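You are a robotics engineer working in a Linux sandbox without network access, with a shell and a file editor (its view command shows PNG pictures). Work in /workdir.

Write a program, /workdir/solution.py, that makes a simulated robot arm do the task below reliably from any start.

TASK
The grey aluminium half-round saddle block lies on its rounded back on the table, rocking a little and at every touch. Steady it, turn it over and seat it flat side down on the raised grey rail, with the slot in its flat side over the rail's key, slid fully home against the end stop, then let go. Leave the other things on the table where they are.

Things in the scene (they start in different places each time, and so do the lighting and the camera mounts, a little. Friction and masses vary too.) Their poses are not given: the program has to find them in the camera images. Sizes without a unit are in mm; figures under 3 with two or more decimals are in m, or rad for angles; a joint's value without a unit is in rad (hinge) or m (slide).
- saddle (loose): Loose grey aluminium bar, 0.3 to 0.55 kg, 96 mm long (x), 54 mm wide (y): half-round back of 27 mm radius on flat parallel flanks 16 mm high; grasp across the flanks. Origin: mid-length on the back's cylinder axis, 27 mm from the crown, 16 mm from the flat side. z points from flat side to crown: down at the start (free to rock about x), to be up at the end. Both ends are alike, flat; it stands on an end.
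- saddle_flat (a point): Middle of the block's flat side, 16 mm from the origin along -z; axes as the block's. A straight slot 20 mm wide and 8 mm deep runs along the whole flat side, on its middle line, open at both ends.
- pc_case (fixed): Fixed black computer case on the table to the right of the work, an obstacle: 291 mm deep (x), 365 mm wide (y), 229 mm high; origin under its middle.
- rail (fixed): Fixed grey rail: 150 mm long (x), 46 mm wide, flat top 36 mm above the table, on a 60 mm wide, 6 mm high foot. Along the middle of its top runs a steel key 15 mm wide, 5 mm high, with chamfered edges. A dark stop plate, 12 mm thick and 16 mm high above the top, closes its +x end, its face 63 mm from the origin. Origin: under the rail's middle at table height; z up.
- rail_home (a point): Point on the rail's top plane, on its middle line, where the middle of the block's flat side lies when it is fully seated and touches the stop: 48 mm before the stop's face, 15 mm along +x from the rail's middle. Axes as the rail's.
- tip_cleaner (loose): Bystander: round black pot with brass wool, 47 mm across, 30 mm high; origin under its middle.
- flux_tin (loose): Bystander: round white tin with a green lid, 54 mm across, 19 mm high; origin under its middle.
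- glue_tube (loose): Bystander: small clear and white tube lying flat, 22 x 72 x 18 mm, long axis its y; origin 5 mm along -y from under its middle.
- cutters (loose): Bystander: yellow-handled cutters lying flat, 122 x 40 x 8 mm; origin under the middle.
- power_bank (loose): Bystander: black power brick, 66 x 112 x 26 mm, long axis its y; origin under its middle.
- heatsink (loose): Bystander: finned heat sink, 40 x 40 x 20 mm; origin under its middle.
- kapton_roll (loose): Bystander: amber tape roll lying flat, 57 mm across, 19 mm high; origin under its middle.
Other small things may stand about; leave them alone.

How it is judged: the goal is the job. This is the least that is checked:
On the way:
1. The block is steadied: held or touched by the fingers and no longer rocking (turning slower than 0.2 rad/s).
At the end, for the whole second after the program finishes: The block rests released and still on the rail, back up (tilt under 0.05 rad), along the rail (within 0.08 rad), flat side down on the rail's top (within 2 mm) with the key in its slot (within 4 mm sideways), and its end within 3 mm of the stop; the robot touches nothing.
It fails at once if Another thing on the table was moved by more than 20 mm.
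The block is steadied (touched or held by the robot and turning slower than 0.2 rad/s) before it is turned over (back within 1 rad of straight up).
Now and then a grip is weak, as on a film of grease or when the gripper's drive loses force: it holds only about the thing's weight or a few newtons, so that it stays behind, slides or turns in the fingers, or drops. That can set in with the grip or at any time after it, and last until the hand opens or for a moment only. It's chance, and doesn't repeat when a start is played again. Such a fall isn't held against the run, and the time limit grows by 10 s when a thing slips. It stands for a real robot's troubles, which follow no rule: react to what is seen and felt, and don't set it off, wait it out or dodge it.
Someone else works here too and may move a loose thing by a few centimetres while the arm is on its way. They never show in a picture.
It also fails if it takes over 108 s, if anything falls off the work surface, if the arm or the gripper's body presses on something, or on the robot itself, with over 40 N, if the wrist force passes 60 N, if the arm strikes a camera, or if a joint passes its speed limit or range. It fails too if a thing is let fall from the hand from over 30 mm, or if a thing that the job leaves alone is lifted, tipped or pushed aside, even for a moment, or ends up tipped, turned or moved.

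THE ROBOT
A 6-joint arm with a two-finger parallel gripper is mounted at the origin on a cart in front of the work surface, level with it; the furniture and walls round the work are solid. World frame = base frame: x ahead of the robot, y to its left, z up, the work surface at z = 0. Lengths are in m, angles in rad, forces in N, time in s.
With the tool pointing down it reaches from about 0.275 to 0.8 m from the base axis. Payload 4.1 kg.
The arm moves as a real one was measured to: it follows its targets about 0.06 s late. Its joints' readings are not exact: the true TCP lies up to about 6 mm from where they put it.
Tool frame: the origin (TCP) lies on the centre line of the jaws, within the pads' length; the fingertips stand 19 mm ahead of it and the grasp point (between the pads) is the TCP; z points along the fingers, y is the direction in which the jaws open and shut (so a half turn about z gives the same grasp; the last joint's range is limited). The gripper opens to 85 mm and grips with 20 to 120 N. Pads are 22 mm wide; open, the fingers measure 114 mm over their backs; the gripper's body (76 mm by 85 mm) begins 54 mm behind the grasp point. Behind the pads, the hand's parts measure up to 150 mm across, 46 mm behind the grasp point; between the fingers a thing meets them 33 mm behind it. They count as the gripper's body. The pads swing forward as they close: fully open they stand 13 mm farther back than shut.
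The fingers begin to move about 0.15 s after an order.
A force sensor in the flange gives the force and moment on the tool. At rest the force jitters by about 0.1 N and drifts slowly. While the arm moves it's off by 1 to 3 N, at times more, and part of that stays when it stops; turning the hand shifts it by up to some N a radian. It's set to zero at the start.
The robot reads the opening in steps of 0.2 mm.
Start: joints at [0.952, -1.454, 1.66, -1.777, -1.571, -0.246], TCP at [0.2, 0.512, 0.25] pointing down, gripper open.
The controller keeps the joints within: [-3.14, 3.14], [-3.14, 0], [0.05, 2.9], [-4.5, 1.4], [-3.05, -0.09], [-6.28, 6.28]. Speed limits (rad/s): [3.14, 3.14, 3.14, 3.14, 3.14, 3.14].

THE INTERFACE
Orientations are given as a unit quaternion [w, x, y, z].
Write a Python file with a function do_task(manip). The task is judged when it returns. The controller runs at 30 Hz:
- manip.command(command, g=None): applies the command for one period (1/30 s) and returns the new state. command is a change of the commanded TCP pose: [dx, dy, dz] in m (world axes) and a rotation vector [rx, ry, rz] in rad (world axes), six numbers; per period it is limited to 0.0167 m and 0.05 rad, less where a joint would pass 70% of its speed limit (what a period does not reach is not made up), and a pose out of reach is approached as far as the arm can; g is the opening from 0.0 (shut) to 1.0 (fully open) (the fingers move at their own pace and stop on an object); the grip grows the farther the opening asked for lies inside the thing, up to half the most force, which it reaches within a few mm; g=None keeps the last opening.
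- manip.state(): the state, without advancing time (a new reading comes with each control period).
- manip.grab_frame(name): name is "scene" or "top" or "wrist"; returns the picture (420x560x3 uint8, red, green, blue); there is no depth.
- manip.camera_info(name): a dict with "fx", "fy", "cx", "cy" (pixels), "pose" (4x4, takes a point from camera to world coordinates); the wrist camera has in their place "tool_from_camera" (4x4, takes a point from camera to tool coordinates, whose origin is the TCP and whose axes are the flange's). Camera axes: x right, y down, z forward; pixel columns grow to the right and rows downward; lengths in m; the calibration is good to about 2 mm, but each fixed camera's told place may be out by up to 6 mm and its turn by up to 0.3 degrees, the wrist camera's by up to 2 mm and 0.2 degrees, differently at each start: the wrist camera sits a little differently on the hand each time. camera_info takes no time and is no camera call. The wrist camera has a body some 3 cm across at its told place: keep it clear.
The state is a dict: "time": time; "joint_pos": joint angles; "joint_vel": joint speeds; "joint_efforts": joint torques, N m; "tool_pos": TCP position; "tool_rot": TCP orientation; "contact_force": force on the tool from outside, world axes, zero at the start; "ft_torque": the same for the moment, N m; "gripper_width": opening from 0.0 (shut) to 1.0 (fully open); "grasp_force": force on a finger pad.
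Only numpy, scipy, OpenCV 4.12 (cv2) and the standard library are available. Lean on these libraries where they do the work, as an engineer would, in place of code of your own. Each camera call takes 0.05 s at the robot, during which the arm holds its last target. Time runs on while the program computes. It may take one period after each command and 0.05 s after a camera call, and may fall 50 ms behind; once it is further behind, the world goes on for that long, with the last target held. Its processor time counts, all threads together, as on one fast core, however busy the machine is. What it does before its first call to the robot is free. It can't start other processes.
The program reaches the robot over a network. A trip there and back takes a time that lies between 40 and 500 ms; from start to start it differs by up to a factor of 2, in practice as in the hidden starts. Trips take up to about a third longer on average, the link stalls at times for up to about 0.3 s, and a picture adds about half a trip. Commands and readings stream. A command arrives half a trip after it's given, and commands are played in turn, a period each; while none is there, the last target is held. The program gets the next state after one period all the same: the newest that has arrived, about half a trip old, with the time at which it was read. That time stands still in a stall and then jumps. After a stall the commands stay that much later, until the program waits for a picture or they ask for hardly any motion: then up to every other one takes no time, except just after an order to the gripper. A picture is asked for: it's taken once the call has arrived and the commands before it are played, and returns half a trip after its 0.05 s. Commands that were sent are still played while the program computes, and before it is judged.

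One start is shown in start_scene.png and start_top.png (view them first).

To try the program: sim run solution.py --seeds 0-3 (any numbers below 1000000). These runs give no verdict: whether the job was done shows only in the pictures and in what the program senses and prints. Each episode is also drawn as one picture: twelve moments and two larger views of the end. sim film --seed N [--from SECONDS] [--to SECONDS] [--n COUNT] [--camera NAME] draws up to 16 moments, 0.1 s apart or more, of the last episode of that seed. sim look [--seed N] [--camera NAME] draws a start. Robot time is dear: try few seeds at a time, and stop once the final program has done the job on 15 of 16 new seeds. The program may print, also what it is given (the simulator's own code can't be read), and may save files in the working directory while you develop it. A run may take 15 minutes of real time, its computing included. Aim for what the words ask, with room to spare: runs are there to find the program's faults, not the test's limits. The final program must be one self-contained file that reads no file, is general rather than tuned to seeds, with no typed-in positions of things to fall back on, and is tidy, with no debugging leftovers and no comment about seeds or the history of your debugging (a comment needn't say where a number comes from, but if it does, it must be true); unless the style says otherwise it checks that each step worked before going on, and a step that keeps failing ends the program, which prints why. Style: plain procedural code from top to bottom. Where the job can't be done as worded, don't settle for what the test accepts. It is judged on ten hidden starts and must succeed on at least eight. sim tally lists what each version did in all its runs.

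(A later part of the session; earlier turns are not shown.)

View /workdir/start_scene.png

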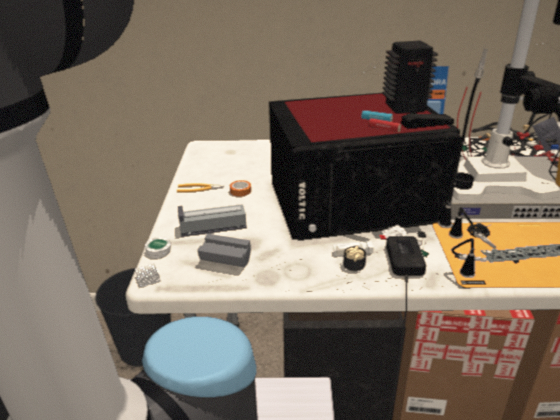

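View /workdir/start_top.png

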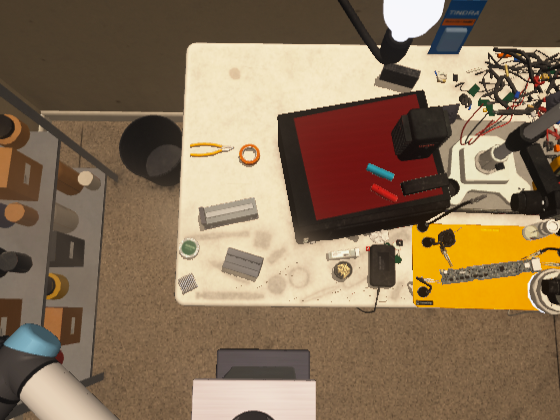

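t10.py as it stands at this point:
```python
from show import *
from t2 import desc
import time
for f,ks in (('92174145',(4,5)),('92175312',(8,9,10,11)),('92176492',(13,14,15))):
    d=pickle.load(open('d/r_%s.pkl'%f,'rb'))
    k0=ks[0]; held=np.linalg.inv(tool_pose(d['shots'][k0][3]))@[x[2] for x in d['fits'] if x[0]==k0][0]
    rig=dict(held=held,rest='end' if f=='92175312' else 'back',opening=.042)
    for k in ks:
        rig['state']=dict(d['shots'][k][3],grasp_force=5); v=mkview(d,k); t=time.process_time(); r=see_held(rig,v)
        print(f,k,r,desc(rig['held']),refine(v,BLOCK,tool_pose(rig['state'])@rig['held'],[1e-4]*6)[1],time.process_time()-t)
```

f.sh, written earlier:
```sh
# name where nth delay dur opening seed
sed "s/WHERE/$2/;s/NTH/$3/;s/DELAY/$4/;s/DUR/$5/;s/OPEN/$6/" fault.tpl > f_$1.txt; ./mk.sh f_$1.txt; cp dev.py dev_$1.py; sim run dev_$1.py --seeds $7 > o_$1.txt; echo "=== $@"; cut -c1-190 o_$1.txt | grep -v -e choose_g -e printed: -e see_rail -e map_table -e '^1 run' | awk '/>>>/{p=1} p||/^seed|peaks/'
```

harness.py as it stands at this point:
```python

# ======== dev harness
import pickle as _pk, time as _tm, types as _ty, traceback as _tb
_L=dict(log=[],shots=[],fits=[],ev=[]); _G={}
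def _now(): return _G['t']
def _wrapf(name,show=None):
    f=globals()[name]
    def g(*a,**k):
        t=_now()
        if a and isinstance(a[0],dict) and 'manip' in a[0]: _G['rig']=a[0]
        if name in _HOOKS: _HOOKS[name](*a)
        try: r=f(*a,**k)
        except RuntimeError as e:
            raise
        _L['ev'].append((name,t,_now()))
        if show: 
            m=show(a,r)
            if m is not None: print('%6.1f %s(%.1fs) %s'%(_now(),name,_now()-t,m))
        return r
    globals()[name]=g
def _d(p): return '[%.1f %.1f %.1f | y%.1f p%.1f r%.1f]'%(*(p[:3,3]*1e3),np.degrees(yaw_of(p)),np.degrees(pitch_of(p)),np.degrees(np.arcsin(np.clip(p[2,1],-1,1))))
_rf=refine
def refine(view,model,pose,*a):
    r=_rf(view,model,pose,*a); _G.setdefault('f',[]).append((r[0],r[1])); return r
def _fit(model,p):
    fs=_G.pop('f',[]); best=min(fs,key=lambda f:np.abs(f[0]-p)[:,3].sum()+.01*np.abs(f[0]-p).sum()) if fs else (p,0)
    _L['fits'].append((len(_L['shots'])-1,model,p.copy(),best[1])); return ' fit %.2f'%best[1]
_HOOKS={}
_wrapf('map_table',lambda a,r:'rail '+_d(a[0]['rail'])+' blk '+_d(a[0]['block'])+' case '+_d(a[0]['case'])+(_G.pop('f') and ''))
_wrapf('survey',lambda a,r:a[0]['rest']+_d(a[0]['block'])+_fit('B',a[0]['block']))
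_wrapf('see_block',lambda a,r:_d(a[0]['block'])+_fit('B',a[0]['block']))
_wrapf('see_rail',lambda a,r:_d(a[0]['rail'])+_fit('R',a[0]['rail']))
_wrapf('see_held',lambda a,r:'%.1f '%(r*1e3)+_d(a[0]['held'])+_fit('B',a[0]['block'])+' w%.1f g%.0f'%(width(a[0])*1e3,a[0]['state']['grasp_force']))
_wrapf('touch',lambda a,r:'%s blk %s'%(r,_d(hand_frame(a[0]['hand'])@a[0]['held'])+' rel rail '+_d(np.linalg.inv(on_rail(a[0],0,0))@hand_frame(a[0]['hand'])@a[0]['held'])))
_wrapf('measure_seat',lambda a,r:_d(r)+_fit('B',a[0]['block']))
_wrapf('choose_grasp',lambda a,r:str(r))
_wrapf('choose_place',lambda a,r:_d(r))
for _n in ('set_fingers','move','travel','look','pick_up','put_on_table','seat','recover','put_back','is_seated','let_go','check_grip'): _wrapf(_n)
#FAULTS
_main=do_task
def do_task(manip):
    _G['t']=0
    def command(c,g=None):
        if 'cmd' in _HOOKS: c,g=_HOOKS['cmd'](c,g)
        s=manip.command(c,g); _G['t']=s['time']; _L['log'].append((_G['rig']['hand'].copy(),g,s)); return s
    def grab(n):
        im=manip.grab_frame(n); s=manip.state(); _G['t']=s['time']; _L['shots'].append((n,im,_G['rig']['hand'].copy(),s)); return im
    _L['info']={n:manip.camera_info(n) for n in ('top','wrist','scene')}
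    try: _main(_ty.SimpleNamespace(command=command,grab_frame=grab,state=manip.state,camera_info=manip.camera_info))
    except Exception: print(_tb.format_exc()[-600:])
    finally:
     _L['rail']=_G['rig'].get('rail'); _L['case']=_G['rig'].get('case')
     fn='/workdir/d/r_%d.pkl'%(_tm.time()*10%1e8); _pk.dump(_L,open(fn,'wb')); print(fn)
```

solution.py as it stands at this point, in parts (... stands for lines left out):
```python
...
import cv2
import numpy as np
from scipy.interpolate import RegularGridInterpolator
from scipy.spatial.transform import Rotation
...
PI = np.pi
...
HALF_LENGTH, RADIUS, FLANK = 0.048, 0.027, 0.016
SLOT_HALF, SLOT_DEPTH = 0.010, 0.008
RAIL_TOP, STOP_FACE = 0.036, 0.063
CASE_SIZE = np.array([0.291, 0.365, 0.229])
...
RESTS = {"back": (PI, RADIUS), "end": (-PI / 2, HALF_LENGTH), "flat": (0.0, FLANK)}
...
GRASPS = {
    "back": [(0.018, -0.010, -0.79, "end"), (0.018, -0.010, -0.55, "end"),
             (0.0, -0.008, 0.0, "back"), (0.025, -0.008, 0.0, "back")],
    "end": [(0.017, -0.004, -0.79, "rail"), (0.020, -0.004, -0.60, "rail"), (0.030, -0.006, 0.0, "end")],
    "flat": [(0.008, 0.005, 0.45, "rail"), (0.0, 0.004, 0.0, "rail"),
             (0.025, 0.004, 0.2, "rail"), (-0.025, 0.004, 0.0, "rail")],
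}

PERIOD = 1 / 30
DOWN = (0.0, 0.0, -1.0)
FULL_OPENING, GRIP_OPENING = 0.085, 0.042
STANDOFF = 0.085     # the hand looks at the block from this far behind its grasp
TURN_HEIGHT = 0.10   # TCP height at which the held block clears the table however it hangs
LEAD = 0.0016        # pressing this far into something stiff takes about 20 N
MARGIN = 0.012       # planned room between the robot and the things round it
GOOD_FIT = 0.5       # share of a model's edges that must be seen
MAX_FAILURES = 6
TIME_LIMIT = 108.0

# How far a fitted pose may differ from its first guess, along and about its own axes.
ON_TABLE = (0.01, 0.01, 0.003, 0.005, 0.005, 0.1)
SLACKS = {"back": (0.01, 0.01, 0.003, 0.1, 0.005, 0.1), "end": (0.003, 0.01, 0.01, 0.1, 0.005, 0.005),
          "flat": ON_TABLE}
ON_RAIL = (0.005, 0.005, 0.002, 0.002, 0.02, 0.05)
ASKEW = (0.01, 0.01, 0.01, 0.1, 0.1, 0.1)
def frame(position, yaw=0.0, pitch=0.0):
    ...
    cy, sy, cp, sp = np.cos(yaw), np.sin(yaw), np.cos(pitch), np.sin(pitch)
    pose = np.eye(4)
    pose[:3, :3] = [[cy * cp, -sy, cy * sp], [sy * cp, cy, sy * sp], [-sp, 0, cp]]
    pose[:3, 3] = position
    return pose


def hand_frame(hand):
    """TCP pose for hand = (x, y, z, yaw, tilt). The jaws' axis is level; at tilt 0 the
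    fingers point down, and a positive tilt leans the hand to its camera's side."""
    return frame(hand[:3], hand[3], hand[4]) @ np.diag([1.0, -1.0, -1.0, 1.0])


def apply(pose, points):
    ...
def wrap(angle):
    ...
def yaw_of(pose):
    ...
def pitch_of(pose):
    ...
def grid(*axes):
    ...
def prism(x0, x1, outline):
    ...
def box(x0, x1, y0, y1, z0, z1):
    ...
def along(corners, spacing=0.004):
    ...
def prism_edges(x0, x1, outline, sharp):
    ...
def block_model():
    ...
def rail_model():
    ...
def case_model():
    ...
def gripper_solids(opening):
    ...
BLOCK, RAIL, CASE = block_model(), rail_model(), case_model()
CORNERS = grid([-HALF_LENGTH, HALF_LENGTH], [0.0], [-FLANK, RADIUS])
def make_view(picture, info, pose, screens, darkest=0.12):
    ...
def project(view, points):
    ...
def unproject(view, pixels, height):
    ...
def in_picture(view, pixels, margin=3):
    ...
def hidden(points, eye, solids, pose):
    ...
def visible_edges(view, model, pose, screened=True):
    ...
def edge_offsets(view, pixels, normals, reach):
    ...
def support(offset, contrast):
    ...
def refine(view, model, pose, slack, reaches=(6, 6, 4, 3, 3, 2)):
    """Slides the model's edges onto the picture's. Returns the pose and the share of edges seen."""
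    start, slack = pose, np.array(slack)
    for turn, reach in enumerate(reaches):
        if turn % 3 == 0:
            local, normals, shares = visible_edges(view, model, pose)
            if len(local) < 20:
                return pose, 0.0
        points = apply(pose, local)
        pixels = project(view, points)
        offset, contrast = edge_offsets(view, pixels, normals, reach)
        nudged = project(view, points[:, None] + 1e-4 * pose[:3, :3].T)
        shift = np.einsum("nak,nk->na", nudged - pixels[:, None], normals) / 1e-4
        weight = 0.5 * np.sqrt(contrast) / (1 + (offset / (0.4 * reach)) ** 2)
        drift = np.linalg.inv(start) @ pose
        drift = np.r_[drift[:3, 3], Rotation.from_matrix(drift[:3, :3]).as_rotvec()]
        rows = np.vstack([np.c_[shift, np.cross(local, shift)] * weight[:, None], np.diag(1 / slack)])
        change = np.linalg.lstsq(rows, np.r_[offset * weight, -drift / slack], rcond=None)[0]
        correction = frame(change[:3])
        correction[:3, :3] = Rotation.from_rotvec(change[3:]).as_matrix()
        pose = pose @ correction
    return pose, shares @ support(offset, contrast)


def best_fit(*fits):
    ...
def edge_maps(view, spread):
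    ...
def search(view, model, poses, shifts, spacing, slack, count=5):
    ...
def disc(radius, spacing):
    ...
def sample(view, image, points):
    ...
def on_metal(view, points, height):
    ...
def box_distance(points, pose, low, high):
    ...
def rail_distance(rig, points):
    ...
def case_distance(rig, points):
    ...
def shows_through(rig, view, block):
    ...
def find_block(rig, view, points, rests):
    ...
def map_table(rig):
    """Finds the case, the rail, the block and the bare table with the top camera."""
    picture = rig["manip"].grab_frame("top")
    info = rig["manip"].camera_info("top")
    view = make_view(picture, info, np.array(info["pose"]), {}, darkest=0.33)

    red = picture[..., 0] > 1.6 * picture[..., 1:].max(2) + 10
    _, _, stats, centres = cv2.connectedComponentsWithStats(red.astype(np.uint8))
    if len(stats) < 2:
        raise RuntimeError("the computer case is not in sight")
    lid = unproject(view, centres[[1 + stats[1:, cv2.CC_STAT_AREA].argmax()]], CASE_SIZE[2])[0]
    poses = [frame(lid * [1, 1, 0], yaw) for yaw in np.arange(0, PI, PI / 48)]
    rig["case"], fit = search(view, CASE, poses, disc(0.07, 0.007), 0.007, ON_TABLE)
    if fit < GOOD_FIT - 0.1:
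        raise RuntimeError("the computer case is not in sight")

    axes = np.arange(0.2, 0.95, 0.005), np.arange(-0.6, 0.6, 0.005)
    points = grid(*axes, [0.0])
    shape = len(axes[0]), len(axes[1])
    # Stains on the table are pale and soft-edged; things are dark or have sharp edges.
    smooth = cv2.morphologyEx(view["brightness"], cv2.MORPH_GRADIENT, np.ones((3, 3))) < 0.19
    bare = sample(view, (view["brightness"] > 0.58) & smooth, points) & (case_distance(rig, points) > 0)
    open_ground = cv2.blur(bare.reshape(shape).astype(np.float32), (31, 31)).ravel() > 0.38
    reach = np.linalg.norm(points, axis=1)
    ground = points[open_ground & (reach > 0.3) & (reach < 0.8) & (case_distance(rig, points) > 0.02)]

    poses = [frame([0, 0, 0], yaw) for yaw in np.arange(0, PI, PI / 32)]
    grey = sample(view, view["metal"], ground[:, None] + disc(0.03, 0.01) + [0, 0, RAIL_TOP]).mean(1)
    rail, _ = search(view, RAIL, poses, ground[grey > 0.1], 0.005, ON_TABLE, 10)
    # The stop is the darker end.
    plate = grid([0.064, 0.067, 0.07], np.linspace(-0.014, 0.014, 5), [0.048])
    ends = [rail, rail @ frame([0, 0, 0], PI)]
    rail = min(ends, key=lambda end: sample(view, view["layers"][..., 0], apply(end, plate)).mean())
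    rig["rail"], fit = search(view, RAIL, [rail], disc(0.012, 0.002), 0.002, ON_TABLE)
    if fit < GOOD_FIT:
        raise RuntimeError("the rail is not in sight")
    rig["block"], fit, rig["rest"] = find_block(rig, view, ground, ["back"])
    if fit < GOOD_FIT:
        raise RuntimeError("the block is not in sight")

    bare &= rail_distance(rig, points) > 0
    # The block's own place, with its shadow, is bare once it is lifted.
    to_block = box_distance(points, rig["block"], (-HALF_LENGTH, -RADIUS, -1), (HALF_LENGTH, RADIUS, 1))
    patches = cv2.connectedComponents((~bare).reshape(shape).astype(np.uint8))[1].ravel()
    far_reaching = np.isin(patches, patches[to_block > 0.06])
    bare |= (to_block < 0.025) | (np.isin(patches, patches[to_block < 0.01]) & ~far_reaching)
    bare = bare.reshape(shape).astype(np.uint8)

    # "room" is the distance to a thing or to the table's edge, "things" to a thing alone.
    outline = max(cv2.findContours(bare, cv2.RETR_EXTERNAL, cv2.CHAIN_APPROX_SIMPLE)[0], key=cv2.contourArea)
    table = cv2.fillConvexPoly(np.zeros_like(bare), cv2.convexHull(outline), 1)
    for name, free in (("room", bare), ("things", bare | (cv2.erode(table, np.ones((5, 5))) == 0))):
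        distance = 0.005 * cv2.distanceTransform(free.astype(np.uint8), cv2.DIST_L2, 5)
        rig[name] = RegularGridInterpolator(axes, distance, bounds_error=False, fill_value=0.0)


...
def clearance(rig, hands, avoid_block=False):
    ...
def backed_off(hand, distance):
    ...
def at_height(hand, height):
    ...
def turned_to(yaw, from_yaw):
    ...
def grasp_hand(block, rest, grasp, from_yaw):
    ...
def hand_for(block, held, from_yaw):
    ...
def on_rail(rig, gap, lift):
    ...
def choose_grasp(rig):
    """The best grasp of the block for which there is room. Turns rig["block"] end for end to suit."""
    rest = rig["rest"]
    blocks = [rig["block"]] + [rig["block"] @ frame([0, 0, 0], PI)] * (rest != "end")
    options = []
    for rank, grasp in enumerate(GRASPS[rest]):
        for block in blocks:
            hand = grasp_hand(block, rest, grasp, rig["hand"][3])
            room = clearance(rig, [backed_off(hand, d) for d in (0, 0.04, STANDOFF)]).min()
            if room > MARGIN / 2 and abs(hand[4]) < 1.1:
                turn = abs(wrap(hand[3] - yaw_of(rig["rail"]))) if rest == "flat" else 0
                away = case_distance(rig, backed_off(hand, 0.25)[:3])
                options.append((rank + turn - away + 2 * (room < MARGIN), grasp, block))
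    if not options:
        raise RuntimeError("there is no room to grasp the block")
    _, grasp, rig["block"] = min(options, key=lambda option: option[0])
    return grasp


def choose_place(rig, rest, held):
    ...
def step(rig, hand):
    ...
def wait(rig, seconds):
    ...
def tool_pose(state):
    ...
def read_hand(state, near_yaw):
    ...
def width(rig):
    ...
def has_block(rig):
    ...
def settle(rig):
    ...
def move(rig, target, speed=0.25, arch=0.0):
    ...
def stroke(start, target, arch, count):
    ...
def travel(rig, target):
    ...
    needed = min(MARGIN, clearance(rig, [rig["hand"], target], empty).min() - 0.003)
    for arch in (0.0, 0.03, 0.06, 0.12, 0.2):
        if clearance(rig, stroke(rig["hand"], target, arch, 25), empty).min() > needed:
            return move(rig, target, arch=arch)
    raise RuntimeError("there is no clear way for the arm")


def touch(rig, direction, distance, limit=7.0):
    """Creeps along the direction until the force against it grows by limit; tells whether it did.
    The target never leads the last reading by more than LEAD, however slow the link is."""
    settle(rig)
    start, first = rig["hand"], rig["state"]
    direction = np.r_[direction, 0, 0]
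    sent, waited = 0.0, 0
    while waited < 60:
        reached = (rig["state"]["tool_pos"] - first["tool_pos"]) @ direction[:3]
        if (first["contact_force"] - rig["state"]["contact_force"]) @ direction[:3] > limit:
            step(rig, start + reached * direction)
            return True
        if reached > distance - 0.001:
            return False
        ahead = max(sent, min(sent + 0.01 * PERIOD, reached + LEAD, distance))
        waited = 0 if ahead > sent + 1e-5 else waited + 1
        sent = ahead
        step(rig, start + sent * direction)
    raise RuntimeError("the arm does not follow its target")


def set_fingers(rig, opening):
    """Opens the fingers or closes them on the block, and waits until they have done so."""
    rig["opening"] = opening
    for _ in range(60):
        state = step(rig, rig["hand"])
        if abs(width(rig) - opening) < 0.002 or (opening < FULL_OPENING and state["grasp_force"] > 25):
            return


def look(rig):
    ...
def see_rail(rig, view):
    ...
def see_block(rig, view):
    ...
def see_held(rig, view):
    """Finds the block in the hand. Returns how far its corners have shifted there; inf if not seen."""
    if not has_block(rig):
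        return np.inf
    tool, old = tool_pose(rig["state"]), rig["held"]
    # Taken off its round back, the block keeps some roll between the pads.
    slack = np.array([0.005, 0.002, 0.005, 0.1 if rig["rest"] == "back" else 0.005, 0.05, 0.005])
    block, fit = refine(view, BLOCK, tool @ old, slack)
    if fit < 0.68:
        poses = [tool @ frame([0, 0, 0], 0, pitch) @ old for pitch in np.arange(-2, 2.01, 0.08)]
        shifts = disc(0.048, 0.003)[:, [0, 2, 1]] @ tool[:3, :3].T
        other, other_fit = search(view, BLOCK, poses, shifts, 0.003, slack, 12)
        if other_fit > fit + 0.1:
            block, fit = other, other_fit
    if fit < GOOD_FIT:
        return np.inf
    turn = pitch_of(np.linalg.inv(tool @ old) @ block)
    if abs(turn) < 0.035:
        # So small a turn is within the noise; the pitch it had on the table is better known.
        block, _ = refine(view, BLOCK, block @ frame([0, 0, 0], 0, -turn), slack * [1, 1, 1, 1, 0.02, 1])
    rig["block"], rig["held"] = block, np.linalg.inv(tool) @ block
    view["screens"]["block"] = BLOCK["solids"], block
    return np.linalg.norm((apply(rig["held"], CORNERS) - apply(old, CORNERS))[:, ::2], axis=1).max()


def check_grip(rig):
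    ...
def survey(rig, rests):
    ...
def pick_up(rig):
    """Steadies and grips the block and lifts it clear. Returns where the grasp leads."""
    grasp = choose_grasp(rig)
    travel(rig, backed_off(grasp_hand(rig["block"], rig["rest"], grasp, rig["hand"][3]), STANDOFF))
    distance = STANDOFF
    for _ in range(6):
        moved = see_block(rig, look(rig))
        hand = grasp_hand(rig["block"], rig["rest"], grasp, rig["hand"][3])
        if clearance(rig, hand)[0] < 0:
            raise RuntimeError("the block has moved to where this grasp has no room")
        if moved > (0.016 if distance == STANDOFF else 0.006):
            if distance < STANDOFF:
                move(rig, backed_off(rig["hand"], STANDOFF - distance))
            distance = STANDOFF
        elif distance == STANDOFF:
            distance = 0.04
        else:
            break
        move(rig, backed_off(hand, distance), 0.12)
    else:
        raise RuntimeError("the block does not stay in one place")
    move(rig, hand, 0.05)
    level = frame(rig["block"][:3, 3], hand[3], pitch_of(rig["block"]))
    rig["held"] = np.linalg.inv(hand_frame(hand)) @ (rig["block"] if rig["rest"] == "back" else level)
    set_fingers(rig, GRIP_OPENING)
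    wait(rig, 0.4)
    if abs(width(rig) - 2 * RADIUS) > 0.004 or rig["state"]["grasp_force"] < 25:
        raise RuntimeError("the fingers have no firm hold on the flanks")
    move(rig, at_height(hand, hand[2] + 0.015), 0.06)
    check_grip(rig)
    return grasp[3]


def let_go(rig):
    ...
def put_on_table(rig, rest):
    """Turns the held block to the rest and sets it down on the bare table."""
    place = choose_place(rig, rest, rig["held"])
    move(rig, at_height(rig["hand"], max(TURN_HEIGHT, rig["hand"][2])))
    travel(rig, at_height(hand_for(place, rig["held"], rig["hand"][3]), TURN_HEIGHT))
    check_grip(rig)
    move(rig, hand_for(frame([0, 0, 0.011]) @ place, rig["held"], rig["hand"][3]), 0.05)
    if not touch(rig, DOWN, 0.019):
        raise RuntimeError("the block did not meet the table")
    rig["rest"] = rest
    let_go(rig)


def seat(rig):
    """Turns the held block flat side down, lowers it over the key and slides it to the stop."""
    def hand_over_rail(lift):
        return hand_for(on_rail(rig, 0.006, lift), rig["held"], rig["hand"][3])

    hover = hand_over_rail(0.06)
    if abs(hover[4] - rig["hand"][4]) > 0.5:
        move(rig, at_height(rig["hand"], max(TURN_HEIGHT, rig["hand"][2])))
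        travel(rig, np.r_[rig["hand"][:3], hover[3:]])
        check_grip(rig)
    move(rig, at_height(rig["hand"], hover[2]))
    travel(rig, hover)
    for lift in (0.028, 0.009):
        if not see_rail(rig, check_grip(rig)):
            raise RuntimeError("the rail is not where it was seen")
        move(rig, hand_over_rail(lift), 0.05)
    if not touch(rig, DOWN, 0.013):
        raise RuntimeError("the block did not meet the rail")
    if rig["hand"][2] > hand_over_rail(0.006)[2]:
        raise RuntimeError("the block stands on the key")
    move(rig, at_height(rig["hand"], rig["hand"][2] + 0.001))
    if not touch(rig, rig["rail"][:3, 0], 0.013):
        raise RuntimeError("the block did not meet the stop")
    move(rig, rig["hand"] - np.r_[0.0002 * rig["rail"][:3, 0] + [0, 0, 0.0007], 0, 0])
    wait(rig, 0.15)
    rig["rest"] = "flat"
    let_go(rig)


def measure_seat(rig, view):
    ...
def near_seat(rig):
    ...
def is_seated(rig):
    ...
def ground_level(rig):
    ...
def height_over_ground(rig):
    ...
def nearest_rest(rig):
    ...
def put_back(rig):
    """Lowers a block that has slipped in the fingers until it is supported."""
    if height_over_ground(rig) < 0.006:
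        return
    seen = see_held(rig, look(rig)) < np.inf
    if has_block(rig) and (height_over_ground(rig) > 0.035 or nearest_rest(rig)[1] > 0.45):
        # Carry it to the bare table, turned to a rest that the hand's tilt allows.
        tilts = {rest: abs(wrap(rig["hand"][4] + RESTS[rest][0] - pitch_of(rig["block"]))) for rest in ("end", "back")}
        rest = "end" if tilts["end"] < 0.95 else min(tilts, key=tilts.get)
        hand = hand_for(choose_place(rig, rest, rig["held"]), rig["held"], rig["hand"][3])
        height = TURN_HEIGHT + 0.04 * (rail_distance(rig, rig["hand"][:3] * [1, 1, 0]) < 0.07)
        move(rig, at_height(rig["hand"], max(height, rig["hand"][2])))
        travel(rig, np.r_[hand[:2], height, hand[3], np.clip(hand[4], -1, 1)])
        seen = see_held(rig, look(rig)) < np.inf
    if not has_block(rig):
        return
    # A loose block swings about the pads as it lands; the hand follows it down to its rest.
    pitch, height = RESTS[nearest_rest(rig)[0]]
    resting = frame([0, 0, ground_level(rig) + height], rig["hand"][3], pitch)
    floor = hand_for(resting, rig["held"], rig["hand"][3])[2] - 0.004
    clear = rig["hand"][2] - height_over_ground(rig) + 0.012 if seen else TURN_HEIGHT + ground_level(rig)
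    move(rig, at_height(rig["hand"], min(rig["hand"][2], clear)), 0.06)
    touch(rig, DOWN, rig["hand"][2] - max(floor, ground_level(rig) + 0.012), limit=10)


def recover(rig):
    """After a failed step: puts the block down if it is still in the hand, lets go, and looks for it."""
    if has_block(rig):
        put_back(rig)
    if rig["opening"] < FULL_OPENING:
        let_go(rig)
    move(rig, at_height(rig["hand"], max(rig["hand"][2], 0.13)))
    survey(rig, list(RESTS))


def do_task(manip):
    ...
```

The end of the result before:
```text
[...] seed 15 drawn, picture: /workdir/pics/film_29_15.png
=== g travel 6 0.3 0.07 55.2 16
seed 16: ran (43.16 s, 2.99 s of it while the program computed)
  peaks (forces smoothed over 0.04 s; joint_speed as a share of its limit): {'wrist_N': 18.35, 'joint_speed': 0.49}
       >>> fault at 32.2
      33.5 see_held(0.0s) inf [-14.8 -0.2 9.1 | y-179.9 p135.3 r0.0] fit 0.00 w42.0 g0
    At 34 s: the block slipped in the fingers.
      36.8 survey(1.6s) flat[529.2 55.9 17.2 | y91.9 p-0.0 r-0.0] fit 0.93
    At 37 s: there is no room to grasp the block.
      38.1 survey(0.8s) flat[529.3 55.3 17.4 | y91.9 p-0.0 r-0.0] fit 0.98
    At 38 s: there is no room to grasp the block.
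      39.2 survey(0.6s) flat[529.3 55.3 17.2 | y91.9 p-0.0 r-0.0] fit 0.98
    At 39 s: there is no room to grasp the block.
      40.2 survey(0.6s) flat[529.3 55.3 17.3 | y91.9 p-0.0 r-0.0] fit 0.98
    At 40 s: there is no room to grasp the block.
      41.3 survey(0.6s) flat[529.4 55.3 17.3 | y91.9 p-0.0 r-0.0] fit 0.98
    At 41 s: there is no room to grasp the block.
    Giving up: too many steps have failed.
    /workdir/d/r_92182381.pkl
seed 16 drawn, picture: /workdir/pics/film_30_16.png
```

```bash
cd /workdir; python3 - <<'E'
s=open('solution.py').read()
def rep(a,b,new):
    global s
    i=s.index(a); j=s.index(b,i) if b else len(s)
    s=s[:i]+new+s[j:]
def sub(a,b):
    global s
    assert s.count(a)==1,(a,s.count(a)); s=s.replace(a,b)
rep("def touch(","def set_fingers",'''def touch(rig, direction, distance, lead=FINE_LEAD, limit=7.0):
    """Creeps along the direction with the block until the force against it grows by limit, and tells
    whether it did. The target never leads the last reading by more than lead, which bounds the
    force however slow the link is."""
    settle(rig)
    start, first = rig["hand"], rig["state"]
    direction = np.r_[direction, 0, 0]
    sent, waited = 0.0, 0
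    while waited < 60:
        reached = (rig["state"]["tool_pos"] - first["tool_pos"]) @ direction[:3]
        if (first["contact_force"] - rig["state"]["contact_force"]) @ direction[:3] > limit:
            step(rig, start + reached * direction)
            return True
        if reached > distance - 0.001 or not has_block(rig):
            return False
        ahead = max(sent, min(sent + lead / 5, reached + lead, distance))
        waited = 0 if ahead > sent + 1e-5 else waited + 1
        sent = ahead
        step(rig, start + sent * direction)
    raise RuntimeError("the arm does not follow its target")


def lower(rig, target):
    """Lines up over the target and feels the way down to it, as the block may slip at any time."""
    move(rig, at_height(target, rig["hand"][2]), 0.05)
    if touch(rig, DOWN, rig["hand"][2] - target[2], COARSE_LEAD):
        raise RuntimeError("the block touched down too early")


''')
sub("LEAD = 0.0016        # pressing this far into something stiff takes about 20 N\n","FINE_LEAD, COARSE_LEAD = 0.0016, 0.0028   # the arm gives about 1 mm under 13 N\n")
sub('''    move(rig, hand_for(frame([0, 0, 0.011]) @ place, rig["held"], rig["hand"][3]), 0.05)
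    if not touch(rig, DOWN, 0.019):''','''    lower(rig, hand_for(frame([0, 0, 0.009]) @ place, rig["held"], rig["hand"][3]))
    if not touch(rig, DOWN, 0.017):''')
sub('''        move(rig, hand_over_rail(lift), 0.05)''','''        lower(rig, hand_over_rail(lift))''')
sub("(0.028, 0.009)","(0.028, 0.007)")
sub("touch(rig, DOWN, 0.013)","touch(rig, DOWN, 0.012)")
sub("hand_over_rail(0.06)","hand_over_rail(0.05)")
rep("    clear = rig[\"hand\"][2] - height","\n\ndef recover",'''    touch(rig, DOWN, rig["hand"][2] - max(floor, ground_level(rig) + 0.012), COARSE_LEAD, limit=9)
''')
sub('''    seen = see_held(rig, look(rig)) < np.inf
    if has_block(rig) and''','''    see_held(rig, look(rig))
    if has_block(rig) and''')
sub('''        seen = see_held(rig, look(rig)) < np.inf
''','''        see_held(rig, look(rig))
''')
sub('''    slack = np.array([0.005, 0.002, 0.005, 0.1 if rig["rest"] == "back" else 0.005, 0.05, 0.005])
    block, fit = refine(view, BLOCK, tool @ old, slack)
''','''    rolls = np.linspace(-0.16, 0.16, 5) if rig["rest"] == "back" else [0.0]
    slack = np.array([0.005, 0.002, 0.005, 0.005 + max(rolls) / 2, 0.05, 0.005])
    block, fit = best_fit(*(refine(view, BLOCK, tool @ old @ twist([roll, 0, 0]), slack) for roll in rolls))
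''')
sub('''    level = frame(rig["block"][:3, 3], hand[3], pitch_of(rig["block"]))
    rig["held"] = np.linalg.inv(hand_frame(hand)) @ (rig["block"] if rig["rest"] == "back" else level)
''','''    rig["held"] = np.linalg.inv(hand_frame(hand)) @ frame(rig["block"][:3, 3], hand[3], pitch_of(rig["block"]))
''')
sub('''        correction = frame(change[:3])
        correction[:3, :3] = Rotation.from_rotvec(change[3:]).as_matrix()
        pose = pose @ correction
''','''        pose = pose @ frame(change[:3]) @ twist(change[3:])
''')
sub('''def hand_frame''','''def twist(rotation_vector):
    pose = np.eye(4)
    pose[:3, :3] = Rotation.from_rotvec(rotation_vector).as_matrix()
    return pose


def hand_frame''')
s=s.replace("block @ frame([0, 0, 0], 0, -turn)","block @ twist([0, -turn, 0])").replace("tool @ frame([0, 0, 0], 0, pitch) @ old","tool @ twist([0, pitch, 0]) @ old").replace("frame([0, 0, 0], PI)","twist([0, 0, PI])")
open('solution.py','w').write(s)
h=open('harness.py').read()
h=h.replace("_wrapf('touch',lambda a,r:'%s blk","_wrapf('touch',lambda a,r:None if (len(a)>3 and not r) else '%s blk")
open('harness.py','w').write(h)
E
python3 t10.py | tail -3;  bash f.sh e see_rail 2 0.1 0.25 57 14;  bash f.sh f see_rail 3 0.0 0.25 57 15; bash f.sh h see_rail 2 0.1 99 53.7 17
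```

```text
92176492 13 0.0020500781610721833 (array([ 5.6,  0.9, 21. ]), array([179.9,  45.3,   9.5])) 0.8657340709480469 0.08163429099999986
92176492 14 0.0010837671922973061 (array([ 5.9,  1.1, 22. ]), array([179.9,  45.3,   9.2])) 0.6918254969869662 0.08200538899999987
92176492 15 0.00013227131697579305 (array([ 5.8,  1.1, 21.9]), array([179.8,  45.3,   8.9])) 0.6742616298895558 0.07901120100000014
=== e see_rail 2 0.1 0.25 57 14
seed 14: ran (67.08 s, 2.32 s of it while the program computed)
  peaks (forces smoothed over 0.04 s; joint_speed as a share of its limit): {'wrist_N': 15.98, 'joint_speed': 0.46}
       >>> fault at 36.1
      37.0 see_held(0.0s) inf [-15.1 0.6 9.3 | y-179.9 p135.3 r0.1] fit 0.00 w42.0 g0
    At 37 s: the block slipped in the fingers.
      40.1 survey(1.5s) flat[622.4 104.2 55.8 | y77.3 p3.8 r-3.2] fit 0.87
      41.6 measure_seat(0.0s) [-6.6 0.0 1.9 | y-0.2 p-0.5 r-0.0] fit 0.89
      44.2 measure_seat(0.0s) [-7.7 0.4 0.2 | y0.3 p0.1 r0.0] fit 0.79
    Block on rail: gap 7.7 mm, sideways 0.0 mm, height 0.2 mm, pitch 0.002 rad, turn -0.004 rad.
      46.8 see_block(0.0s) [623.0 106.4 55.7 | y76.2 p1.0 r-1.4] fit 0.85
      47.9 see_block(0.0s) [622.7 105.2 54.7 | y76.6 p1.1 r-3.0] fit 0.87
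      51.2 see_held(0.0s) 2.9 [-7.6 0.8 9.2 | y179.9 p154.2 r0.0] fit 0.73 w51.9 g64
      52.2 see_held(0.0s) 0.1 [-7.7 0.8 9.3 | y179.9 p154.2 r0.1] fit 0.76 w51.9 g64
      55.6 see_held(0.0s) 0.2 [-7.6 0.9 9.1 | y179.8 p154.2 r0.1] fit 0.77 w51.9 g64
      58.6 touch(0.7s) True blk [622.2 104.1 55.0 | y76.4 p0.0 r-0.0] rel rail [-6.0 0.0 3.0 | y0.0 p0.0 r-0.0]
      60.4 touch(1.6s) True blk [623.8 110.8 56.0 | y76.4 p0.0 r-0.0] rel rail [0.9 0.0 4.0 | y0.0 p0.0 r-0.0]
      63.0 measure_seat(0.0s) [2.3 0.2 3.0 | y-0.6 p-0.6 r0.0] fit 0.90
      65.5 measure_seat(0.0s) [-0.2 0.6 -0.1 | y-0.5 p0.4 r0.0] fit 0.76
    Block on rail: gap 0.2 mm, sideways 0.2 mm, height -0.1 mm, pitch 0.007 rad, turn -0.011 rad.
    The block is seated.
    /workdir/d/r_92184646.pkl
seed 14 drawn, picture: /workdir/pics/film_31_14.png
=== f see_rail 3 0.0 0.25 57 15
seed 15: ran (48.05 s, 1.75 s of it while the program computed)
  peaks (forces smoothed over 0.04 s; joint_speed as a share of its limit): {'wrist_N': 15.65, 'joint_speed': 0.48}
       >>> fault at 38.8
      39.4 touch(0.1s) False blk [614.6 110.8 78.0 | y69.9 p-0.0 r0.3] rel rail [-6.0 -0.0 24.7 | y0.0 p-0.0 r0.3]
    At 39 s: the block did not meet the rail.
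      42.5 survey(1.4s) flat[621.2 127.6 58.4 | y70.2 p2.0 r-0.7] fit 0.76
      44.0 measure_seat(0.0s) [0.6 0.3 2.8 | y-0.7 p0.4 r0.0] fit 0.95
      46.6 measure_seat(0.0s) [-0.9 0.4 0.2 | y-0.1 p0.0 r0.0] fit 0.75
    Block on rail: gap 0.9 mm, sideways 0.3 mm, height 0.2 mm, pitch 0.001 rad, turn -0.012 rad.
    The block is seated.
    /workdir/d/r_92185630.pkl
seed 15 drawn, picture: /workdir/pics/film_32_15.png
=== h see_rail 2 0.1 99 53.7 17
seed 17: ran (76.58 s, 2.56 s of it while the program computed)
  peaks (forces smoothed over 0.04 s; joint_speed as a share of its limit): {'wrist_N': 31.77, 'joint_speed': 0.49}
       >>> fault at 38.7
      42.9 see_held(0.0s) 24.0 [-5.6 0.2 16.5 | y-180.0 p121.9 r0.0] fit 0.81 w53.7 g2
    At 43 s: the block slipped in the fingers.
      46.4 survey(1.6s) flat[623.1 78.5 61.1 | y84.8 p-0.7 r-2.9] fit 0.92
      48.1 measure_seat(0.0s) [-2.9 0.5 1.3 | y-0.5 p0.1 r-0.0] fit 0.90
      50.8 measure_seat(0.0s) [-3.9 1.1 0.5 | y-0.3 p0.2 r0.0] fit 0.89
    Block on rail: gap 3.9 mm, sideways 0.5 mm, height 0.5 mm, pitch 0.004 rad, turn -0.008 rad.
      53.6 see_block(0.0s) [622.1 77.0 55.3 | y84.3 p-0.4 r-4.7] fit 0.93
      54.8 see_block(0.0s) [622.1 75.6 55.1 | y84.4 p-0.2 r-4.0] fit 0.89
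      58.3 see_held(0.0s) 1.7 [-5.4 -0.2 9.7 | y-180.0 p154.2 r-0.0] fit 0.83 w51.9 g63
      59.5 see_held(0.0s) 0.3 [-5.4 -0.3 9.4 | y-179.9 p154.2 r-0.1] fit 0.83 w51.9 g63
      63.5 see_held(0.0s) 0.3 [-5.4 -0.4 9.7 | y-179.9 p154.2 r-0.1] fit 0.82 w51.9 g63
      67.4 touch(0.9s) True blk [622.3 72.5 53.7 | y85.0 p0.0 r0.0] rel rail [-6.0 -0.0 2.0 | y-0.0 p0.0 r0.0]
      69.5 touch(1.9s) True blk [622.9 79.0 54.7 | y85.0 p0.0 r0.0] rel rail [0.6 -0.0 3.0 | y-0.0 p0.0 r0.0]
      72.3 measure_seat(0.0s) [-0.7 0.1 1.5 | y0.1 p-0.4 r-0.0] fit 0.89
      75.0 measure_seat(0.0s) [0.1 0.2 0.6 | y0.2 p0.1 r0.0] fit 0.86
    Block on rail: gap -0.1 mm, sideways 0.1 mm, height 0.6 mm, pitch 0.002 rad, turn 0.001 rad.
    The block is seated.
    /workdir/d/r_92187135.pkl
seed 17 drawn, picture: /workdir/pics/film_33_17.png
```

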